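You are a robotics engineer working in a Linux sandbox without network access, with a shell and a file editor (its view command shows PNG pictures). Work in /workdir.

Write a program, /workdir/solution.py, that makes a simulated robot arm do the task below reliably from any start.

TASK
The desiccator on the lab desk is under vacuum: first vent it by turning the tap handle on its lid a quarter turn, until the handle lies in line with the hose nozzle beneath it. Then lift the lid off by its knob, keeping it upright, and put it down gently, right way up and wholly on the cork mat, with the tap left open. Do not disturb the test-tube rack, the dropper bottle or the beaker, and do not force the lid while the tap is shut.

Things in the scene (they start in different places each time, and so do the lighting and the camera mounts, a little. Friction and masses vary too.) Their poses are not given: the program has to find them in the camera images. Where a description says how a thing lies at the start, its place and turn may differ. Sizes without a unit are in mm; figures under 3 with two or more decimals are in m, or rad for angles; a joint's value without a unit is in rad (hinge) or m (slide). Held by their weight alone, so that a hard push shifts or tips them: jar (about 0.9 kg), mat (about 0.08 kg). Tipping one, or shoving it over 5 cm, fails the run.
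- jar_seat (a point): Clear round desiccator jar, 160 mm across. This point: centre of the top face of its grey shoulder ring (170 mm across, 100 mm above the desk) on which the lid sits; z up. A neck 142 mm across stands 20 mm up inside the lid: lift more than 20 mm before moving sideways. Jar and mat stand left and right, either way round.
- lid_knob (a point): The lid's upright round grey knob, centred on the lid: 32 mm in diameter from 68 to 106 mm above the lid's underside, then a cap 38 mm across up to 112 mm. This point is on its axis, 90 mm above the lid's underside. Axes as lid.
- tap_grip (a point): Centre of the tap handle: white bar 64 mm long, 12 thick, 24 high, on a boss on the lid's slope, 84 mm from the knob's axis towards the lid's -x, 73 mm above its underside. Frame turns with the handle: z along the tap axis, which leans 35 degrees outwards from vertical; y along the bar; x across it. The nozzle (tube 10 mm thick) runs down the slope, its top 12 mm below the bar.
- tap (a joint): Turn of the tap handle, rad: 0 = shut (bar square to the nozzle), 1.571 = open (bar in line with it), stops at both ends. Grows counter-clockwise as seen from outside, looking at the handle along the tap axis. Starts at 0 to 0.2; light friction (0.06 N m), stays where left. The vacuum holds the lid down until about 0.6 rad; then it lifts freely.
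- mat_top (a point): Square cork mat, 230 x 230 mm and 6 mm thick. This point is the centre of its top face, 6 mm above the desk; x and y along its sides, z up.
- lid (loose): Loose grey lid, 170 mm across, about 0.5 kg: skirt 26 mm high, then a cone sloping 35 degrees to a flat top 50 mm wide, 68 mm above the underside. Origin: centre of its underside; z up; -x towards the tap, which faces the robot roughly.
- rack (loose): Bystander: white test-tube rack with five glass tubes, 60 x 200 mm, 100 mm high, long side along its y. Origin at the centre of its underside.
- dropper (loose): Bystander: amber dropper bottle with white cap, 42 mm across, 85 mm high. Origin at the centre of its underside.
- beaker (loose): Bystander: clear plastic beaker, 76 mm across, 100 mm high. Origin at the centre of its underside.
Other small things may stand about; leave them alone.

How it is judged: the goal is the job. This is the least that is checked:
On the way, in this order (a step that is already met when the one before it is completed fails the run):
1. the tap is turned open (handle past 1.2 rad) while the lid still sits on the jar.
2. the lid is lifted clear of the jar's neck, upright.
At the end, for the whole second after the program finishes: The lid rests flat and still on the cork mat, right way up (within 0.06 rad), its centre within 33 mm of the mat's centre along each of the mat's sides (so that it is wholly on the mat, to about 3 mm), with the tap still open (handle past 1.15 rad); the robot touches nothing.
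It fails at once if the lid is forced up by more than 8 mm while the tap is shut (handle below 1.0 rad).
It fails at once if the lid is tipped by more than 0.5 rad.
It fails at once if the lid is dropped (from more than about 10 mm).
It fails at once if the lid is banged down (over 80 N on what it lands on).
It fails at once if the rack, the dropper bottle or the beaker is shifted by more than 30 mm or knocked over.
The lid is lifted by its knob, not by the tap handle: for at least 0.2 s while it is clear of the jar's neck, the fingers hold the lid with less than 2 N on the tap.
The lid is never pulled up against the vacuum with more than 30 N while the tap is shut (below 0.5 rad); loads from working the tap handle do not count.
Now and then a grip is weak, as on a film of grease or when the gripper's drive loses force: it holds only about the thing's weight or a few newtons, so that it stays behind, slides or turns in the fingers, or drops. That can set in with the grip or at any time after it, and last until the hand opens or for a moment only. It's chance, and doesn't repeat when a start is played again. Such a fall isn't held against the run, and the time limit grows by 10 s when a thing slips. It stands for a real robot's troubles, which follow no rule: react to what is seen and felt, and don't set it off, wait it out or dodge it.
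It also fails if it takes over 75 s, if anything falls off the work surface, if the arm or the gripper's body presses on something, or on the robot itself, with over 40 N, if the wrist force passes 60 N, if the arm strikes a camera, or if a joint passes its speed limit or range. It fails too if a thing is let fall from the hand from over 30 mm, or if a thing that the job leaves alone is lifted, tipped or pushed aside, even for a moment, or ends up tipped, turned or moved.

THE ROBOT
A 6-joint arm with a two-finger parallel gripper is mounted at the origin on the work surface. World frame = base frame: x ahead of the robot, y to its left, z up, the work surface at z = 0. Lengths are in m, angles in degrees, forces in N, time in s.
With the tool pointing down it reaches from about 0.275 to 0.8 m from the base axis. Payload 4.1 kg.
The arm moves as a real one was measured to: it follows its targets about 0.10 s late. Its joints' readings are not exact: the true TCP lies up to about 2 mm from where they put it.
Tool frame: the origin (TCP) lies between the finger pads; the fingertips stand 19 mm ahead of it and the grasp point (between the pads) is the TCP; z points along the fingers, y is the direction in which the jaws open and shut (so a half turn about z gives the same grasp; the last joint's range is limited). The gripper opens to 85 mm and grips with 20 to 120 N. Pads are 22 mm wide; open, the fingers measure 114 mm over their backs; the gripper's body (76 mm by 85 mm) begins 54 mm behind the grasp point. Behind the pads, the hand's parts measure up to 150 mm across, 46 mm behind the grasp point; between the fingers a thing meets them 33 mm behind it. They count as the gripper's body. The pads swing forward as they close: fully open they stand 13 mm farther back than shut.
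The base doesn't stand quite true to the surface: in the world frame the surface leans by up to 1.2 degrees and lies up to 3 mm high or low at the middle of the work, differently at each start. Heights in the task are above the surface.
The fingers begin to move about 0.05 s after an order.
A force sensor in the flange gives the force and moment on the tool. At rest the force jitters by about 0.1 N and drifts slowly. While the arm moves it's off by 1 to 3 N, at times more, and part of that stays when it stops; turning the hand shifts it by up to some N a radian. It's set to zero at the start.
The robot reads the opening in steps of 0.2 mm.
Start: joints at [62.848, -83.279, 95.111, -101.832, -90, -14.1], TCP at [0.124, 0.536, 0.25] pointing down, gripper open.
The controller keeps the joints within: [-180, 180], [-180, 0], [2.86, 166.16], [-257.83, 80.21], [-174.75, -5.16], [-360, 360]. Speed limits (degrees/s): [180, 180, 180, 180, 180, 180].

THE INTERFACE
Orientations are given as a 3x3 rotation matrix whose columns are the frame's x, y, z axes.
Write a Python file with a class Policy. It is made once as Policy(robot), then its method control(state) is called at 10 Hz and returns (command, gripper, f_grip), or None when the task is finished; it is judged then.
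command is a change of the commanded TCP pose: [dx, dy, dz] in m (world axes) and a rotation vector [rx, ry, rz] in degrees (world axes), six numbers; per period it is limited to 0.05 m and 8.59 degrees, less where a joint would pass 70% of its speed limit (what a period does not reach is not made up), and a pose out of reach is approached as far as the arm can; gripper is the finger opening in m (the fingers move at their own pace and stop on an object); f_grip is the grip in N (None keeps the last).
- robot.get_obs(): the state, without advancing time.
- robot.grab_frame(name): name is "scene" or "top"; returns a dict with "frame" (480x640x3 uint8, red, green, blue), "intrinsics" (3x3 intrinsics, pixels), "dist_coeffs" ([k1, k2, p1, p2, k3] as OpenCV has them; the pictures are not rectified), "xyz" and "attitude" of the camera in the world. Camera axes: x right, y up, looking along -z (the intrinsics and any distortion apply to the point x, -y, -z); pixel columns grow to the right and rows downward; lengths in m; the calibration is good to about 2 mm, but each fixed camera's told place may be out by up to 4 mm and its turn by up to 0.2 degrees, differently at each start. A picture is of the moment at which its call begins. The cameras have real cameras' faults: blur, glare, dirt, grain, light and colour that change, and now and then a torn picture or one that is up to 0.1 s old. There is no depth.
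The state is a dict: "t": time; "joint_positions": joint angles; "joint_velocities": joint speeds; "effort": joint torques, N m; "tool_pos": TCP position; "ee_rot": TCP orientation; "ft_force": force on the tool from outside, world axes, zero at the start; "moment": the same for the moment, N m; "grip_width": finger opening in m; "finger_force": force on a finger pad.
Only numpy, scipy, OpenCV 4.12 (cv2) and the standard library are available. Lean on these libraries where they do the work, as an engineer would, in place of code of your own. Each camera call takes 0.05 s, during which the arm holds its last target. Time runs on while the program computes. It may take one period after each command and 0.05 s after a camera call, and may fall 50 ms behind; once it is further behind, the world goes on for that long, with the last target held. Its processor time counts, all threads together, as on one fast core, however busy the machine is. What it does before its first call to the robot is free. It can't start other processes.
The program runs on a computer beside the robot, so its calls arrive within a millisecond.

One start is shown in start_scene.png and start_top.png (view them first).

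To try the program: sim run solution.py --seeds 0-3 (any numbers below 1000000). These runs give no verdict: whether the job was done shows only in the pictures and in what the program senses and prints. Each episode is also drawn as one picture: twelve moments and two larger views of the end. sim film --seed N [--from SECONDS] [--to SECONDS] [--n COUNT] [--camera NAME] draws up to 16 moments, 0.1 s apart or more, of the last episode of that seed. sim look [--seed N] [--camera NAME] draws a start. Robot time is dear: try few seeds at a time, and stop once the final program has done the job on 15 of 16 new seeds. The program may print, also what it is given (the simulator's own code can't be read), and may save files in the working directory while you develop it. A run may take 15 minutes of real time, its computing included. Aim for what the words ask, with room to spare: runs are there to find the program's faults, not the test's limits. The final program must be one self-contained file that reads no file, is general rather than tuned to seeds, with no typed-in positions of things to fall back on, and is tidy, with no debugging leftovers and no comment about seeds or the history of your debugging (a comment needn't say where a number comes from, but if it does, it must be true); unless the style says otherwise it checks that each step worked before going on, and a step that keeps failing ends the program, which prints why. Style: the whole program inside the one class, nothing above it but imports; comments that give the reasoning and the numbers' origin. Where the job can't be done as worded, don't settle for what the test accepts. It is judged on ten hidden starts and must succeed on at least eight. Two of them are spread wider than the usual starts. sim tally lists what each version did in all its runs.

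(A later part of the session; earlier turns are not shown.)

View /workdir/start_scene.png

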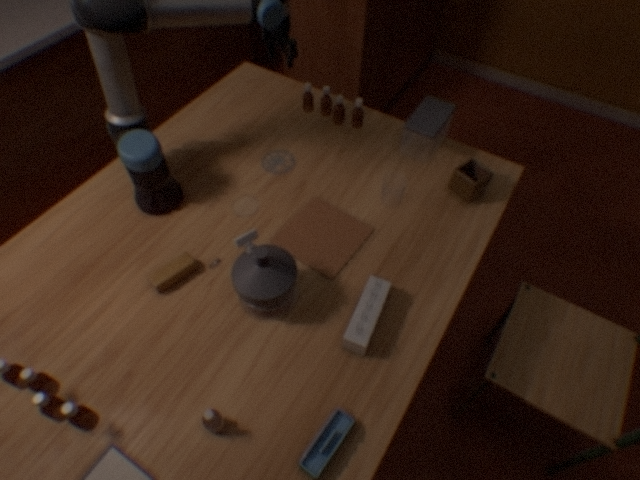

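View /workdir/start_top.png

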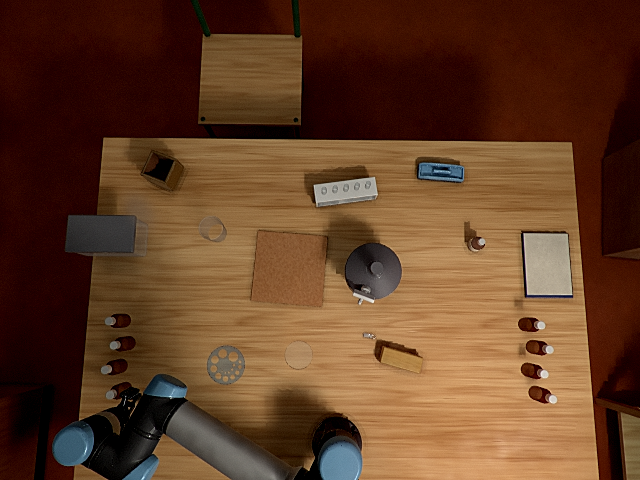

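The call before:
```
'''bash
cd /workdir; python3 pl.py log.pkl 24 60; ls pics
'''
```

```text
 24.0 open z254.0 e 13.5 -9.4 0.6 r4.8 F -7.7 -3.7 -5.0 M 0.23 1.14 0.02 w 60.0 60.0 ff 0.0
 24.1 open z254.4 e 24.7 -17.2 0.1 r8.6 F -8.3 -3.1 -4.1 M 0.23 1.21 0.02 w 60.0 60.0 ff 0.0
 24.2 open z254.2 e 32.6 -22.9 0.1 r11.4 F -6.8 -3.2 -3.5 M 0.22 1.09 0.02 w 60.0 60.0 ff 0.0
 24.3 open z254.1 e 35.4 -25.1 0.0 r12.6 F -8.7 -4.1 -1.8 M 0.22 0.88 0.02 w 60.0 60.0 ff 0.0
 24.4 open z254.1 e 32.9 -23.4 -0.1 r11.8 F -9.8 -4.4 -1.8 M 0.24 0.66 0.03 w 60.0 60.0 ff 0.0
 24.5 open z254.1 e 25.4 -18.0 -0.2 r9.2 F -8.5 -4.0 -0.1 M 0.24 0.41 0.03 w 60.0 60.0 ff 0.0
 24.6 open z253.9 e 14.1 -9.9 -0.1 r5.2 F -8.1 -3.0 -0.5 M 0.28 0.2 0.03 w 60.0 60.0 ff 0.0
 24.7 open z253.7 e 4.3 -2.9 -1.4 r1.7 F -8.6 -4.8 -0.3 M 0.26 0.05 0.03 w 60.0 60.0 ff 0.0
 24.8 open z253.3 e 0.5 -0.2 -5.2 r0.3 F -7.2 -3.7 0.1 M 0.27 0.07 0.02 w 60.0 60.0 ff 0.0
 24.9 open z251.5 e -0.1 0.1 -10.0 r0.1 F -8.3 -3.0 -0.0 M 0.27 0.16 0.03 w 60.0 60.0 ff 0.0
 25.0 open z247.1 e -0.1 0.0 -14.0 r0.0 F -8.4 -3.9 0.2 M 0.28 0.16 0.02 w 60.0 60.0 ff 0.0
 25.1 open z240.5 e -0.1 0.0 -16.6 r0.0 F -8.5 -4.0 0.9 M 0.26 0.16 0.03 w 60.0 60.0 ff 0.0
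 25.2 open z232.1 e -0.1 0.0 -17.6 r0.0 F -7.8 -4.9 1.2 M 0.28 0.15 0.02 w 60.0 60.0 ff 0.0
 25.3 open z223.0 e -0.1 -0.0 -16.8 r0.0 F -9.2 -3.6 0.3 M 0.26 0.16 0.03 w 60.0 60.0 ff 0.0
 25.4 open z214.0 e -0.0 0.0 -14.4 r0.0 F -8.6 -3.2 -0.2 M 0.26 0.16 0.03 w 60.0 60.0 ff 0.0
 25.5 open z205.9 e 0.0 -0.0 -10.6 r0.0 F -8.1 -3.7 0.0 M 0.27 0.16 0.02 w 60.0 60.0 ff 0.0
 25.6 open z199.5 e 0.0 -0.0 -5.7 r0.0 F -8.7 -3.1 -0.0 M 0.27 0.16 0.03 w 60.0 60.0 ff 0.0
 25.7 open z195.6 e 0.0 0.0 -1.8 r0.0 F -8.4 -3.0 0.8 M 0.27 0.17 0.03 w 60.0 60.0 ff 0.0
 25.8 open z194.1 e 0.1 -0.0 -0.2 r0.0 F -8.6 -3.4 0.6 M 0.27 0.16 0.03 w 60.0 60.0 ff 0.0
 25.9 open z193.8 e 0.0 -0.0 -0.0 r0.0 F -8.4 -3.6 0.4 M 0.27 0.16 0.02 w 60.0 60.0 ff 0.0
 26.0 open z193.8 e 0.0 -0.0 0.0 r0.0 F -8.5 -3.6 0.9 M 0.26 0.16 0.02 w 60.0 60.0 ff 0.0
 26.1 feel4 z193.8 e 0.0 -0.0 -0.0 r0.0 F -8.4 -3.4 0.6 M 0.28 0.16 0.03 w 59.0 60.0 ff 0.0
 26.2 feel4 z193.8 e 0.0 -0.0 0.0 r0.0 F -8.6 -3.5 0.7 M 0.27 0.16 0.02 w 58.0 59.1 ff 0.0
 26.3 feel4 z193.8 e 0.0 -0.0 -0.0 r0.0 F -8.4 -3.7 0.5 M 0.27 0.16 0.02 w 57.0 58.0 ff 0.0
 26.4 feel4 z193.8 e 0.0 -0.0 -0.0 r0.0 F -8.3 -3.4 0.7 M 0.27 0.16 0.03 w 56.0 57.1 ff 0.0
 26.5 feel4 z193.8 e 0.0 -0.0 -0.0 r0.0 F -8.3 -3.2 0.9 M 0.27 0.16 0.03 w 55.0 56.0 ff 0.0
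 26.6 feel4 z193.8 e 0.0 -0.0 -0.0 r0.0 F -8.3 -3.7 0.4 M 0.28 0.16 0.02 w 54.0 54.9 ff 0.0
 26.7 feel4 z193.8 e 0.0 -0.0 -0.0 r0.0 F -8.5 -3.3 0.6 M 0.27 0.16 0.02 w 53.0 54.1 ff 0.0
 26.8 feel4 z193.8 e 0.0 -0.0 -0.0 r0.0 F -8.5 -3.5 0.8 M 0.27 0.15 0.03 w 52.0 53.0 ff 0.0
 26.9 feel4 z193.8 e 0.0 -0.0 -0.0 r0.0 F -8.6 -3.2 0.5 M 0.28 0.15 0.02 w 51.0 52.1 ff 0.0
 27.0 feel4 z193.8 e -0.0 -0.0 -0.0 r0.0 F -8.5 -3.7 1.0 M 0.27 0.16 0.03 w 50.0 51.0 ff 0.0
 27.1 feel4 z193.8 e 0.0 -0.0 -0.0 r0.0 F -8.6 -3.8 0.4 M 0.28 0.16 0.02 w 49.0 49.9 ff 0.0
 27.2 feel4 z193.8 e 0.0 -0.0 -0.0 r0.0 F -8.6 -3.2 0.8 M 0.27 0.15 0.02 w 48.0 49.1 ff 0.0
 27.3 feel4 z193.8 e 0.0 -0.0 -0.0 r0.0 F -8.3 -3.6 0.9 M 0.27 0.16 0.02 w 47.0 48.0 ff 0.0
 27.4 feel4 z193.8 e 0.0 -0.0 -0.0 r0.0 F -8.8 -3.3 0.7 M 0.28 0.16 0.02 w 46.0 47.1 ff 0.0
 27.5 feel4 z193.8 e -0.0 -0.0 -0.0 r0.0 F -8.2 -3.6 0.5 M 0.27 0.15 0.02 w 45.0 46.0 ff 0.0
 27.6 feel4 z193.8 e 0.0 -0.0 -0.0 r0.0 F -8.5 -3.6 0.4 M 0.27 0.16 0.02 w 44.0 45.1 ff 0.0
 27.7 feel4 z193.8 e 0.0 -0.0 -0.0 r0.0 F -8.5 -3.7 0.5 M 0.27 0.16 0.03 w 43.0 44.0 ff 0.0
 27.8 feel4 z193.8 e -0.0 -0.0 -0.0 r0.0 F -8.5 -3.6 0.5 M 0.27 0.16 0.02 w 42.0 42.9 ff 0.0
 27.9 feel4 z193.8 e 0.0 -0.0 -0.0 r0.0 F -8.4 -3.8 0.5 M 0.27 0.16 0.03 w 41.0 42.1 ff 0.0
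 28.0 feel4 z193.9 e 0.1 0.1 -0.1 r0.0 F -7.4 -2.2 1.4 M -0.13 0.18 0.03 w 45.0 41.0 ff 0.8
 28.1 feel4 z193.9 e 0.4 0.5 -0.0 r0.0 F -8.4 -3.2 0.4 M 0.27 0.16 0.03 w 45.0 44.7 ff 0.0
 28.2 feel4 z193.8 e 0.5 0.8 -0.0 r0.0 F -8.6 -3.6 0.3 M 0.27 0.16 0.03 w 45.0 44.9 ff 0.0
 28.3 feel4 z193.8 e 0.4 0.6 -0.0 r0.0 F -8.5 -3.2 0.7 M 0.27 0.15 0.02 w 45.0 44.9 ff 0.0
 28.4 feel4 z193.8 e 0.1 0.2 -0.0 r0.0 F -8.4 -3.6 0.5 M 0.26 0.15 0.02 w 45.0 44.9 ff 0.0
 28.5 feel4 z193.8 e 0.0 0.0 -0.0 r0.0 F -7.9 -3.8 0.1 M 0.26 0.15 0.02 w 45.0 44.9 ff 0.0
 28.6 feel4 z193.8 e 0.0 -0.0 -0.0 r0.0 F -8.5 -3.6 0.4 M 0.26 0.15 0.02 w 45.0 44.9 ff 0.0
 28.7 grip z193.8 e -0.0 -0.0 -0.0 r0.0 F -8.4 -3.8 0.3 M 0.26 0.15 0.02 w 0.0 44.9 ff 0.0
 28.8 grip z193.8 e -0.0 -0.0 -0.0 r0.0 F -8.0 -3.2 0.1 M 0.26 0.14 0.02 w 0.0 39.0 ff 0.0
 28.9 grip z194.1 e -0.1 -0.0 -0.3 r0.0 F -9.9 -3.4 5.1 M 0.41 0.55 0.03 w 0.0 35.1 ff 59.1
 29.0 grip z194.1 e -0.1 -0.0 -0.3 r0.0 F -10.0 -3.4 4.7 M 0.4 0.53 0.03 w 0.0 35.1 ff 59.1
 29.1 grip z194.2 e -0.1 -0.0 -0.3 r0.0 F -9.8 -3.6 4.8 M 0.4 0.53 0.03 w 0.0 35.1 ff 59.1
 29.2 grip z194.2 e -0.1 -0.0 -0.3 r0.0 F -10.1 -3.5 4.8 M 0.4 0.53 0.02 w 0.0 35.1 ff 59.1
 29.3 grip z194.1 e -0.1 -0.0 -0.3 r0.0 F -10.0 -3.4 4.9 M 0.39 0.53 0.02 w 0.0 35.1 ff 59.1
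 29.4 grip z194.2 e -0.1 -0.0 -0.3 r0.0 F -10.2 -3.5 4.3 M 0.4 0.53 0.03 w 0.0 35.1 ff 59.1
 29.5 lift z194.1 e -0.1 -0.0 -0.1 r0.0 F -10.1 -3.3 4.8 M 0.39 0.53 0.03 w 0.0 35.1 ff 59.1
 29.6 lift z194.2 e -0.1 -0.0 0.4 r0.0 F -9.2 -3.4 3.4 M 0.31 0.41 0.03 w 0.0 35.1 ff 59.3
 29.7 lift z194.2 e -0.0 -0.0 1.1 r0.0 F -6.9 -3.2 -0.8 M 0.01 -0.02 0.02 w 0.0 35.1 ff 59.7
 29.8 lift z194.4 e 0.2 -0.0 1.9 r0.0 F -8.2 -3.8 -4.1 M 0.19 0.16 0.02 w 0.0 35.1 ff 60.1
 29.9 lift z195.1 e 0.2 -0.0 2.2 r0.1 F -8.3 -3.2 -4.8 M 0.25 0.13 0.03 w 0.0 35.1 ff 60.3
 30.0 lift z196.0 e 0.2 -0.0 2.1 r0.1 F -8.4 -3.9 -4.7 M 0.26 0.1 0.03 w 0.0 35.1 ff 60.3
 30.1 lift z196.9 e 0.2 -0.0 1.7 r0.1 F -8.3 -3.3 -4.4 M 0.24 0.13 0.03 w 0.0 35.1 ff 60.3
 30.2 lift z197.7 e 0.2 -0.0 1.1 r0.1 F -8.1 -3.4 -5.0 M 0.24 0.13 0.03 w 0.0 35.1 ff 60.3
 30.3 lift z198.2 e 0.2 -0.0 0.6 r0.1 F -8.0 -3.3 -4.9 M 0.24 0.11 0.03 w 0.0 35.1 ff 60.3
 30.4 lift z198.4 e 0.2 -0.0 0.4 r0.1 F -8.0 -3.5 -4.8 M 0.24 0.12 0.02 w 0.0 35.1 ff 60.3
 30.5 lift z198.4 e 0.2 -0.0 0.4 r0.1 F -7.8 -3.4 -5.0 M 0.24 0.12 0.02 w 0.0 35.1 ff 60.3
 30.6 lift z198.4 e 0.2 -0.0 1.3 r0.1 F -7.8 -3.3 -5.0 M 0.24 0.12 0.02 w 0.0 35.1 ff 60.3
 30.7 lift z198.6 e 0.3 -0.0 3.6 r0.1 F -8.5 -3.0 -5.0 M 0.25 0.13 0.03 w 0.0 35.1 ff 60.3
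 30.8 lift z199.7 e 0.3 -0.0 6.3 r0.1 F -7.9 -3.2 -5.1 M 0.24 0.12 0.02 w 0.0 35.1 ff 60.3
 30.9 lift z202.3 e 0.3 -0.0 8.6 r0.1 F -8.9 -4.0 -4.7 M 0.25 0.13 0.03 w 0.0 35.1 ff 60.3
 31.0 lift z206.2 e 0.2 -0.0 10.1 r0.1 F -8.3 -3.5 -5.8 M 0.24 0.11 0.02 w 0.0 35.1 ff 60.3
 31.1 lift z211.0 e 0.2 -0.0 10.7 r0.1 F -8.4 -3.2 -4.7 M 0.25 0.12 0.03 w 0.0 35.1 ff 60.3
 31.2 lift z216.4 e 0.2 -0.0 10.2 r0.1 F -7.9 -2.7 -5.7 M 0.23 0.12 0.04 w 0.0 35.1 ff 60.3
 31.3 lift z221.7 e 0.2 -0.0 8.8 r0.1 F -8.9 -3.6 -4.6 M 0.25 0.13 0.03 w 0.0 35.1 ff 60.3
 31.4 lift z226.4 e 0.2 -0.0 6.6 r0.1 F -8.5 -3.6 -4.5 M 0.24 0.13 0.02 w 0.0 35.1 ff 60.3
 31.5 lift z230.1 e 0.2 -0.0 3.8 r0.1 F -8.3 -3.3 -4.3 M 0.24 0.13 0.03 w 0.0 35.1 ff 60.3
 31.6 lift z232.4 e 0.1 -0.0 1.4 r0.1 F -8.8 -3.3 -4.8 M 0.25 0.13 0.03 w 0.0 35.1 ff 60.3
 31.7 lift z233.3 e 0.2 -0.0 0.6 r0.1 F -8.3 -3.2 -4.9 M 0.24 0.13 0.03 w 0.0 35.1 ff 60.3
 31.8 lift z233.4 e 0.2 -0.0 0.4 r0.1 F -8.5 -3.3 -5.2 M 0.24 0.13 0.02 w 0.0 35.1 ff 60.3
 31.9 carry z233.4 e 0.1 -1.5 0.4 r0.1 F -8.2 -3.1 -5.2 M 0.24 0.13 0.03 w 0.0 35.1 ff 60.3
 32.0 carry z233.4 e -0.2 -5.5 0.4 r0.1 F -8.0 -2.7 -5.2 M 0.21 0.14 0.03 w 0.0 35.1 ff 60.3
 32.1 carry z233.4 e -0.6 -10.8 0.4 r0.1 F -8.8 -2.8 -4.4 M 0.19 0.18 0.02 w 0.0 35.1 ff 60.3
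 32.2 carry z233.4 e -0.9 -16.0 0.4 r0.1 F -8.4 -2.3 -5.4 M 0.17 0.18 0.02 w 0.0 35.1 ff 60.3
 32.3 carry z233.4 e -1.3 -20.9 0.4 r0.1 F -8.0 -2.8 -5.4 M 0.17 0.18 0.03 w 0.0 35.1 ff 60.3
 32.4 carry z233.4 e -1.6 -25.4 0.4 r0.1 F -8.9 -2.5 -4.2 M 0.18 0.17 0.03 w 0.0 35.1 ff 60.3
 32.5 carry z233.4 e -1.9 -29.2 0.4 r0.1 F -8.4 -2.5 -4.0 M 0.19 0.16 0.03 w 0.0 35.1 ff 60.3
 32.6 carry z233.4 e -2.2 -32.4 0.4 r0.1 F -8.1 -3.2 -4.0 M 0.19 0.15 0.03 w 0.0 35.1 ff 60.3
 32.7 carry z233.4 e -2.4 -34.9 0.4 r0.1 F -8.0 -1.9 -4.2 M 0.2 0.16 0.03 w 0.0 35.1 ff 60.3
 32.8 carry z233.4 e -2.5 -36.6 0.4 r0.1 F -8.1 -3.2 -4.8 M 0.21 0.15 0.03 w 0.0 35.1 ff 60.3
 32.9 carry z233.4 e -2.6 -37.6 0.4 r0.1 F -8.5 -3.0 -5.4 M 0.21 0.14 0.03 w 0.0 35.1 ff 60.3
 33.0 carry z233.4 e -2.6 -37.6 0.4 r0.1 F -8.1 -2.8 -5.4 M 0.22 0.14 0.03 w 0.0 35.1 ff 60.3
 33.1 carry z233.4 e -2.6 -36.8 0.4 r0.1 F -6.8 -2.3 -5.8 M 0.23 0.11 0.02 w 0.0 35.1 ff 60.3
 33.2 carry z233.4 e -2.5 -35.2 0.4 r0.1 F -6.9 -2.5 -5.5 M 0.26 0.12 0.02 w 0.0 35.1 ff 60.3
 33.3 carry z233.4 e -2.3 -32.9 0.4 r0.1 F -7.6 -3.6 -4.1 M 0.27 0.12 0.03 w 0.0 35.1 ff 60.3
 33.4 carry z233.4 e -2.0 -29.7 0.4 r0.1 F -8.0 -3.2 -4.5 M 0.27 0.1 0.03 w 0.0 35.1 ff 60.3
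 33.5 carry z233.4 e -1.8 -26.0 0.4 r0.1 F -8.6 -3.9 -4.1 M 0.28 0.11 0.03 w 0.0 35.1 ff 60.3
 33.6 carry z233.4 e -1.4 -21.6 0.4 r0.1 F -7.4 -3.1 -4.6 M 0.28 0.1 0.03 w 0.0 35.1 ff 60.3
 33.7 carry z233.4 e -1.1 -16.8 0.4 r0.1 F -8.1 -3.6 -5.7 M 0.28 0.1 0.03 w 0.0 35.1 ff 60.3
 33.8 carry z233.4 e -0.7 -11.5 0.5 r0.1 F -7.3 -3.7 -4.4 M 0.3 0.09 0.03 w 0.0 35.1 ff 60.3
 33.9 carry z233.4 e -0.3 -6.0 0.5 r0.1 F -8.0 -3.4 -4.8 M 0.31 0.08 0.03 w 0.0 35.1 ff 60.3
 34.0 carry z233.4 e 0.0 -1.9 0.5 r0.1 F -7.8 -3.5 -4.2 M 0.31 0.09 0.03 w 0.0 35.1 ff 60.3
 34.1 carry z233.4 e 0.2 -0.4 0.5 r0.1 F -8.2 -3.5 -4.5 M 0.28 0.11 0.03 w 0.0 35.1 ff 60.3
 34.2 carry z233.4 e 0.2 -0.1 0.5 r0.1 F -8.1 -2.8 -4.5 M 0.25 0.13 0.03 w 0.0 35.1 ff 60.3
 34.3 carry z233.4 e 0.2 -0.1 -1.3 r0.1 F -7.9 -2.7 -4.5 M 0.24 0.13 0.03 w 0.0 35.1 ff 60.3
 34.4 carry z233.0 e 0.1 -0.1 -6.1 r0.1 F -8.4 -3.2 -4.3 M 0.25 0.13 0.02 w 0.0 35.1 ff 60.3
 34.5 carry z230.7 e 0.1 -0.1 -12.1 r0.0 F -8.8 -2.2 -3.2 M 0.25 0.14 0.03 w 0.0 35.1 ff 60.3
 34.6 carry z225.2 e 0.1 -0.1 -17.7 r0.0 F -8.4 -3.2 -3.4 M 0.26 0.13 0.02 w 0.0 35.1 ff 60.3
 34.7 carry z216.7 e 0.1 -0.1 -22.2 r0.0 F -8.1 -3.2 -2.9 M 0.26 0.12 0.02 w 0.0 35.1 ff 60.3
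 34.8 carry z205.6 e 0.0 -0.0 -25.4 r0.0 F -8.7 -2.7 -4.0 M 0.27 0.12 0.02 w 0.0 35.1 ff 60.3
 34.9 carry z192.6 e 0.1 -0.0 -27.1 r0.1 F -8.4 -3.2 -4.7 M 0.24 0.12 0.03 w 0.0 35.1 ff 60.3
 35.0 carry z178.5 e 0.1 -0.1 -27.2 r0.1 F -7.8 -3.0 -4.5 M 0.26 0.12 0.03 w 0.0 35.1 ff 60.3
 35.1 carry z163.9 e 0.1 -0.1 -25.6 r0.1 F -7.3 -4.8 -4.3 M 0.26 0.12 0.02 w 0.0 35.1 ff 60.3
 35.2 carry z149.9 e 0.1 -0.1 -22.6 r0.1 F -8.3 -3.9 -3.4 M 0.26 0.13 0.02 w 0.0 35.1 ff 60.3
 35.3 carry z137.2 e 0.2 -0.1 -18.2 r0.1 F -7.8 -3.4 -3.3 M 0.26 0.12 0.02 w 0.0 35.1 ff 60.3
 35.4 carry z126.5 e 0.2 -0.2 -12.8 r0.1 F -9.1 -3.8 -4.9 M 0.26 0.14 0.03 w 0.0 35.1 ff 60.3
 35.5 carry z118.6 e 0.3 -0.2 -6.6 r0.1 F -8.6 -3.8 -4.3 M 0.27 0.14 0.02 w 0.0 35.1 ff 60.3
 35.6 carry z113.7 e 0.3 -0.2 -1.7 r0.1 F -7.6 -3.2 -4.8 M 0.24 0.12 0.03 w 0.0 35.1 ff 60.3
 35.7 carry z111.8 e 0.3 -0.2 0.2 r0.1 F -8.8 -3.5 -4.9 M 0.27 0.14 0.02 w 0.0 35.1 ff 60.3
 35.8 carry z111.6 e 0.2 -0.2 0.4 r0.1 F -8.7 -3.4 -4.0 M 0.28 0.13 0.03 w 0.0 35.1 ff 60.3
 35.9 carry z111.6 e 0.2 -0.2 0.4 r0.1 F -9.0 -3.8 -4.1 M 0.29 0.13 0.03 w 0.0 35.1 ff 60.3
 36.0 carry z111.6 e 0.2 -0.2 0.4 r0.1 F -8.9 -3.5 -3.9 M 0.28 0.14 0.03 w 0.0 35.1 ff 60.3
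 36.1 land z111.6 e 0.2 -0.2 -0.1 r0.1 F -8.7 -3.4 -4.2 M 0.27 0.14 0.03 w 0.0 35.1 ff 60.3
 36.2 land z111.5 e 0.2 -0.2 -0.5 r0.1 F -8.9 -3.7 -3.9 M 0.28 0.13 0.03 w 0.0 35.1 ff 60.3
 36.3 land z111.1 e 0.2 -0.2 -0.6 r0.1 F -8.7 -3.5 -4.3 M 0.27 0.14 0.02 w 0.0 35.1 ff 60.3
 36.4 land z110.6 e 0.2 -0.2 -0.6 r0.1 F -8.9 -3.3 -4.3 M 0.27 0.14 0.02 w 0.0 35.1 ff 60.3
 36.5 land z110.1 e 0.2 -0.2 -0.6 r0.1 F -8.8 -3.2 -4.5 M 0.27 0.13 0.03 w 0.0 35.1 ff 60.3
 36.6 land z109.6 e 0.2 -0.2 -0.6 r0.1 F -8.5 -3.5 -4.5 M 0.27 0.14 0.03 w 0.0 35.1 ff 60.3
 36.7 land z109.0 e 0.2 -0.2 -0.5 r0.1 F -8.9 -3.2 -4.5 M 0.27 0.14 0.03 w 0.0 35.1 ff 60.3
 36.8 land z108.6 e 0.2 -0.2 -0.6 r0.1 F -8.5 -3.6 -4.1 M 0.26 0.12 0.03 w 0.0 35.1 ff 60.3
 36.9 land z108.0 e 0.2 -0.2 -0.5 r0.1 F -7.9 -3.1 -4.0 M 0.26 0.12 0.03 w 0.0 35.1 ff 60.3
 37.0 land z107.5 e 0.2 -0.2 -0.5 r0.1 F -8.1 -3.7 -4.6 M 0.25 0.12 0.02 w 0.0 35.1 ff 60.3
 37.1 land z107.1 e 0.2 -0.2 -0.6 r0.1 F -8.4 -3.5 -3.7 M 0.27 0.12 0.02 w 0.0 35.1 ff 60.3
 37.2 land z106.6 e 0.2 -0.2 -0.6 r0.1 F -8.6 -3.8 -4.2 M 0.28 0.11 0.02 w 0.0 35.1 ff 60.3
 37.3 land z106.1 e 0.2 -0.2 -0.6 r0.1 F -8.2 -3.7 -3.9 M 0.27 0.11 0.02 w 0.0 35.1 ff 60.3
 37.4 land z105.6 e 0.2 -0.2 -0.6 r0.1 F -8.2 -3.8 -4.1 M 0.27 0.1 0.02 w 0.0 35.1 ff 60.3
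 37.5 land z105.1 e 0.2 -0.2 -0.6 r0.1 F -8.0 -4.0 -4.3 M 0.27 0.11 0.02 w 0.0 35.1 ff 60.3
 37.6 land z104.5 e 0.2 -0.2 -0.5 r0.1 F -8.2 -3.9 -4.3 M 0.27 0.11 0.02 w 0.0 35.1 ff 60.3
 37.7 land z104.1 e 0.2 -0.2 -0.6 r0.1 F -8.7 -3.9 -3.7 M 0.28 0.12 0.02 w 0.0 35.1 ff 60.3
 37.8 land z103.6 e 0.2 -0.2 -0.6 r0.1 F -8.2 -3.5 -3.8 M 0.28 0.11 0.02 w 0.0 35.1 ff 60.3
 37.9 land z103.1 e 0.2 -0.2 -0.6 r0.1 F -8.5 -3.4 -3.6 M 0.26 0.13 0.02 w 0.0 35.1 ff 60.3
 38.0 land z102.6 e 0.2 -0.2 -0.6 r0.1 F -8.6 -3.1 -4.0 M 0.26 0.14 0.03 w 0.0 35.1 ff 60.3
 38.1 land z102.1 e 0.2 -0.2 -0.6 r0.1 F -8.6 -3.6 -4.4 M 0.27 0.11 0.03 w 0.0 35.1 ff 60.3
 38.2 land z101.6 e 0.2 -0.2 -0.6 r0.1 F -8.0 -4.2 -3.8 M 0.27 0.1 0.02 w 0.0 35.1 ff 60.3
 38.3 land z101.1 e 0.2 -0.2 -0.6 r0.1 F -7.8 -3.8 -4.0 M 0.25 0.11 0.02 w 0.0 35.1 ff 60.3
 38.4 land z100.6 e 0.2 -0.2 -0.6 r0.1 F -7.7 -3.6 -4.0 M 0.26 0.11 0.02 w 0.0 35.1 ff 60.3
 38.5 land z100.1 e 0.2 -0.2 -0.6 r0.1 F -7.7 -3.5 -4.4 M 0.25 0.11 0.02 w 0.0 35.1 ff 60.3
 38.6 land z99.6 e 0.2 -0.2 -0.6 r0.1 F -8.3 -3.1 -4.6 M 0.26 0.13 0.02 w 0.0 35.1 ff 60.3
 38.7 land z99.1 e 0.2 -0.2 -0.6 r0.1 F -8.4 -3.1 -4.4 M 0.26 0.12 0.03 w 0.0 35.1 ff 60.3
 38.8 land z98.6 e 0.2 -0.2 -0.6 r0.1 F -8.4 -3.5 -4.4 M 0.26 0.12 0.02 w 0.0 35.1 ff 60.3
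 38.9 land z98.1 e 0.2 -0.2 -0.6 r0.1 F -7.5 -2.9 -4.6 M 0.25 0.11 0.03 w 0.0 35.1 ff 60.3
 39.0 land z97.6 e 0.2 -0.1 -0.6 r0.1 F -8.0 -3.0 -4.0 M 0.26 0.09 0.02 w 0.0 35.1 ff 60.3
 39.1 land z97.3 e 0.1 -0.1 -0.3 r0.0 F -11.0 -1.0 3.9 M 0.3 0.89 0.03 w 0.0 35.1 ff 59.8
 39.2 land z97.3 e 0.0 -0.0 -0.3 r0.0 F -11.9 -0.9 6.7 M 0.34 1.14 0.03 w 0.0 35.1 ff 59.4
 39.3 land z97.3 e -0.0 -0.0 -0.3 r0.0 F -11.7 -1.0 6.4 M 0.35 1.14 0.03 w 0.0 35.1 ff 59.4
 39.4 land z97.3 e 0.0 -0.0 -0.3 r0.0 F -11.7 -0.9 6.1 M 0.35 1.14 0.03 w 0.0 35.1 ff 59.4
 39.5 land z97.3 e -0.0 -0.0 -0.3 r0.0 F -12.1 -1.2 6.4 M 0.35 1.13 0.03 w 0.0 35.1 ff 59.4
 39.6 rel z97.3 e 0.0 -0.0 -0.3 r0.0 F -11.7 -0.6 6.1 M 0.35 1.13 0.04 w 60.0 35.1 ff 59.4
 39.7 rel z97.1 e 0.0 -0.0 -0.1 r0.0 F -8.1 -3.0 0.4 M 0.25 0.16 0.03 w 60.0 41.0 ff 0.0
 39.8 rel z97.0 e -0.0 -0.0 -0.0 r0.0 F -8.3 -2.9 0.5 M 0.26 0.16 0.02 w 60.0 55.8 ff 0.0
 39.9 rel z97.0 e -0.0 -0.0 -0.0 r0.0 F -8.1 -2.8 0.3 M 0.25 0.16 0.03 w 60.0 60.0 ff 0.0
 40.0 rel z97.0 e 0.0 -0.0 -0.0 r0.0 F -8.3 -3.0 0.6 M 0.25 0.16 0.03 w 60.0 60.0 ff 0.0
 40.1 rel z97.0 e 0.0 -0.0 -0.0 r0.0 F -8.1 -3.1 0.6 M 0.26 0.16 0.03 w 60.0 60.0 ff 0.0
 40.2 rel z97.0 e 0.0 -0.0 3.7 r0.0 F -8.2 -2.8 0.4 M 0.26 0.16 0.02 w 60.0 60.0 ff 0.0
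 40.3 rel z97.8 e 0.1 -0.1 13.5 r0.0 F -8.3 -3.4 -0.2 M 0.26 0.16 0.02 w 60.0 60.0 ff 0.0
 40.4 rel z102.6 e 0.2 -0.1 25.3 r0.1 F -8.6 -3.2 -1.0 M 0.26 0.17 0.02 w 60.0 60.0 ff 0.0
 40.5 rel z113.6 e 0.1 -0.1 35.2 r0.1 F -7.6 -3.6 -0.9 M 0.25 0.14 0.02 w 60.0 60.0 ff 0.0
 40.6 rel z130.3 e -0.0 0.0 41.7 r0.0 F -8.2 -3.8 -0.2 M 0.26 0.17 0.03 w 60.0 60.0 ff 0.0
 40.7 rel z151.1 e -0.1 0.1 44.1 r0.0 F -8.0 -3.6 -0.1 M 0.25 0.16 0.03 w 60.0 60.0 ff 0.0
 40.8 rel z174.0 e -0.2 0.1 42.1 r0.0 F -9.1 -3.5 0.2 M 0.27 0.15 0.02 w 60.0 60.0 ff 0.0
 40.9 rel z196.6 e -0.3 0.2 36.0 r0.0 F -9.0 -3.7 -0.2 M 0.27 0.15 0.02 w 60.0 60.0 ff 0.0
 41.0 rel z216.9 e -0.3 0.2 26.4 r0.0 F -8.8 -3.4 0.4 M 0.27 0.14 0.02 w 60.0 60.0 ff 0.0
 41.1 rel z232.8 e -0.2 0.1 14.2 r0.0 F -8.7 -3.0 0.2 M 0.26 0.14 0.02 w 60.0 60.0 ff 0.0
 41.2 rel z242.7 e -0.2 0.1 4.3 r0.1 F -8.1 -3.5 0.5 M 0.27 0.15 0.03 w 60.0 60.0 ff 0.0
 41.3 rel z246.5 e -0.1 0.1 0.5 r0.0 F -8.0 -3.2 -0.4 M 0.25 0.14 0.02 w 60.0 60.0 ff 0.0
 41.4 rel z247.0 e -0.0 0.0 0.0 r0.0 F -8.2 -3.0 -0.6 M 0.26 0.15 0.03 w 60.0 60.0 ff 0.0
film_21_0.png
```

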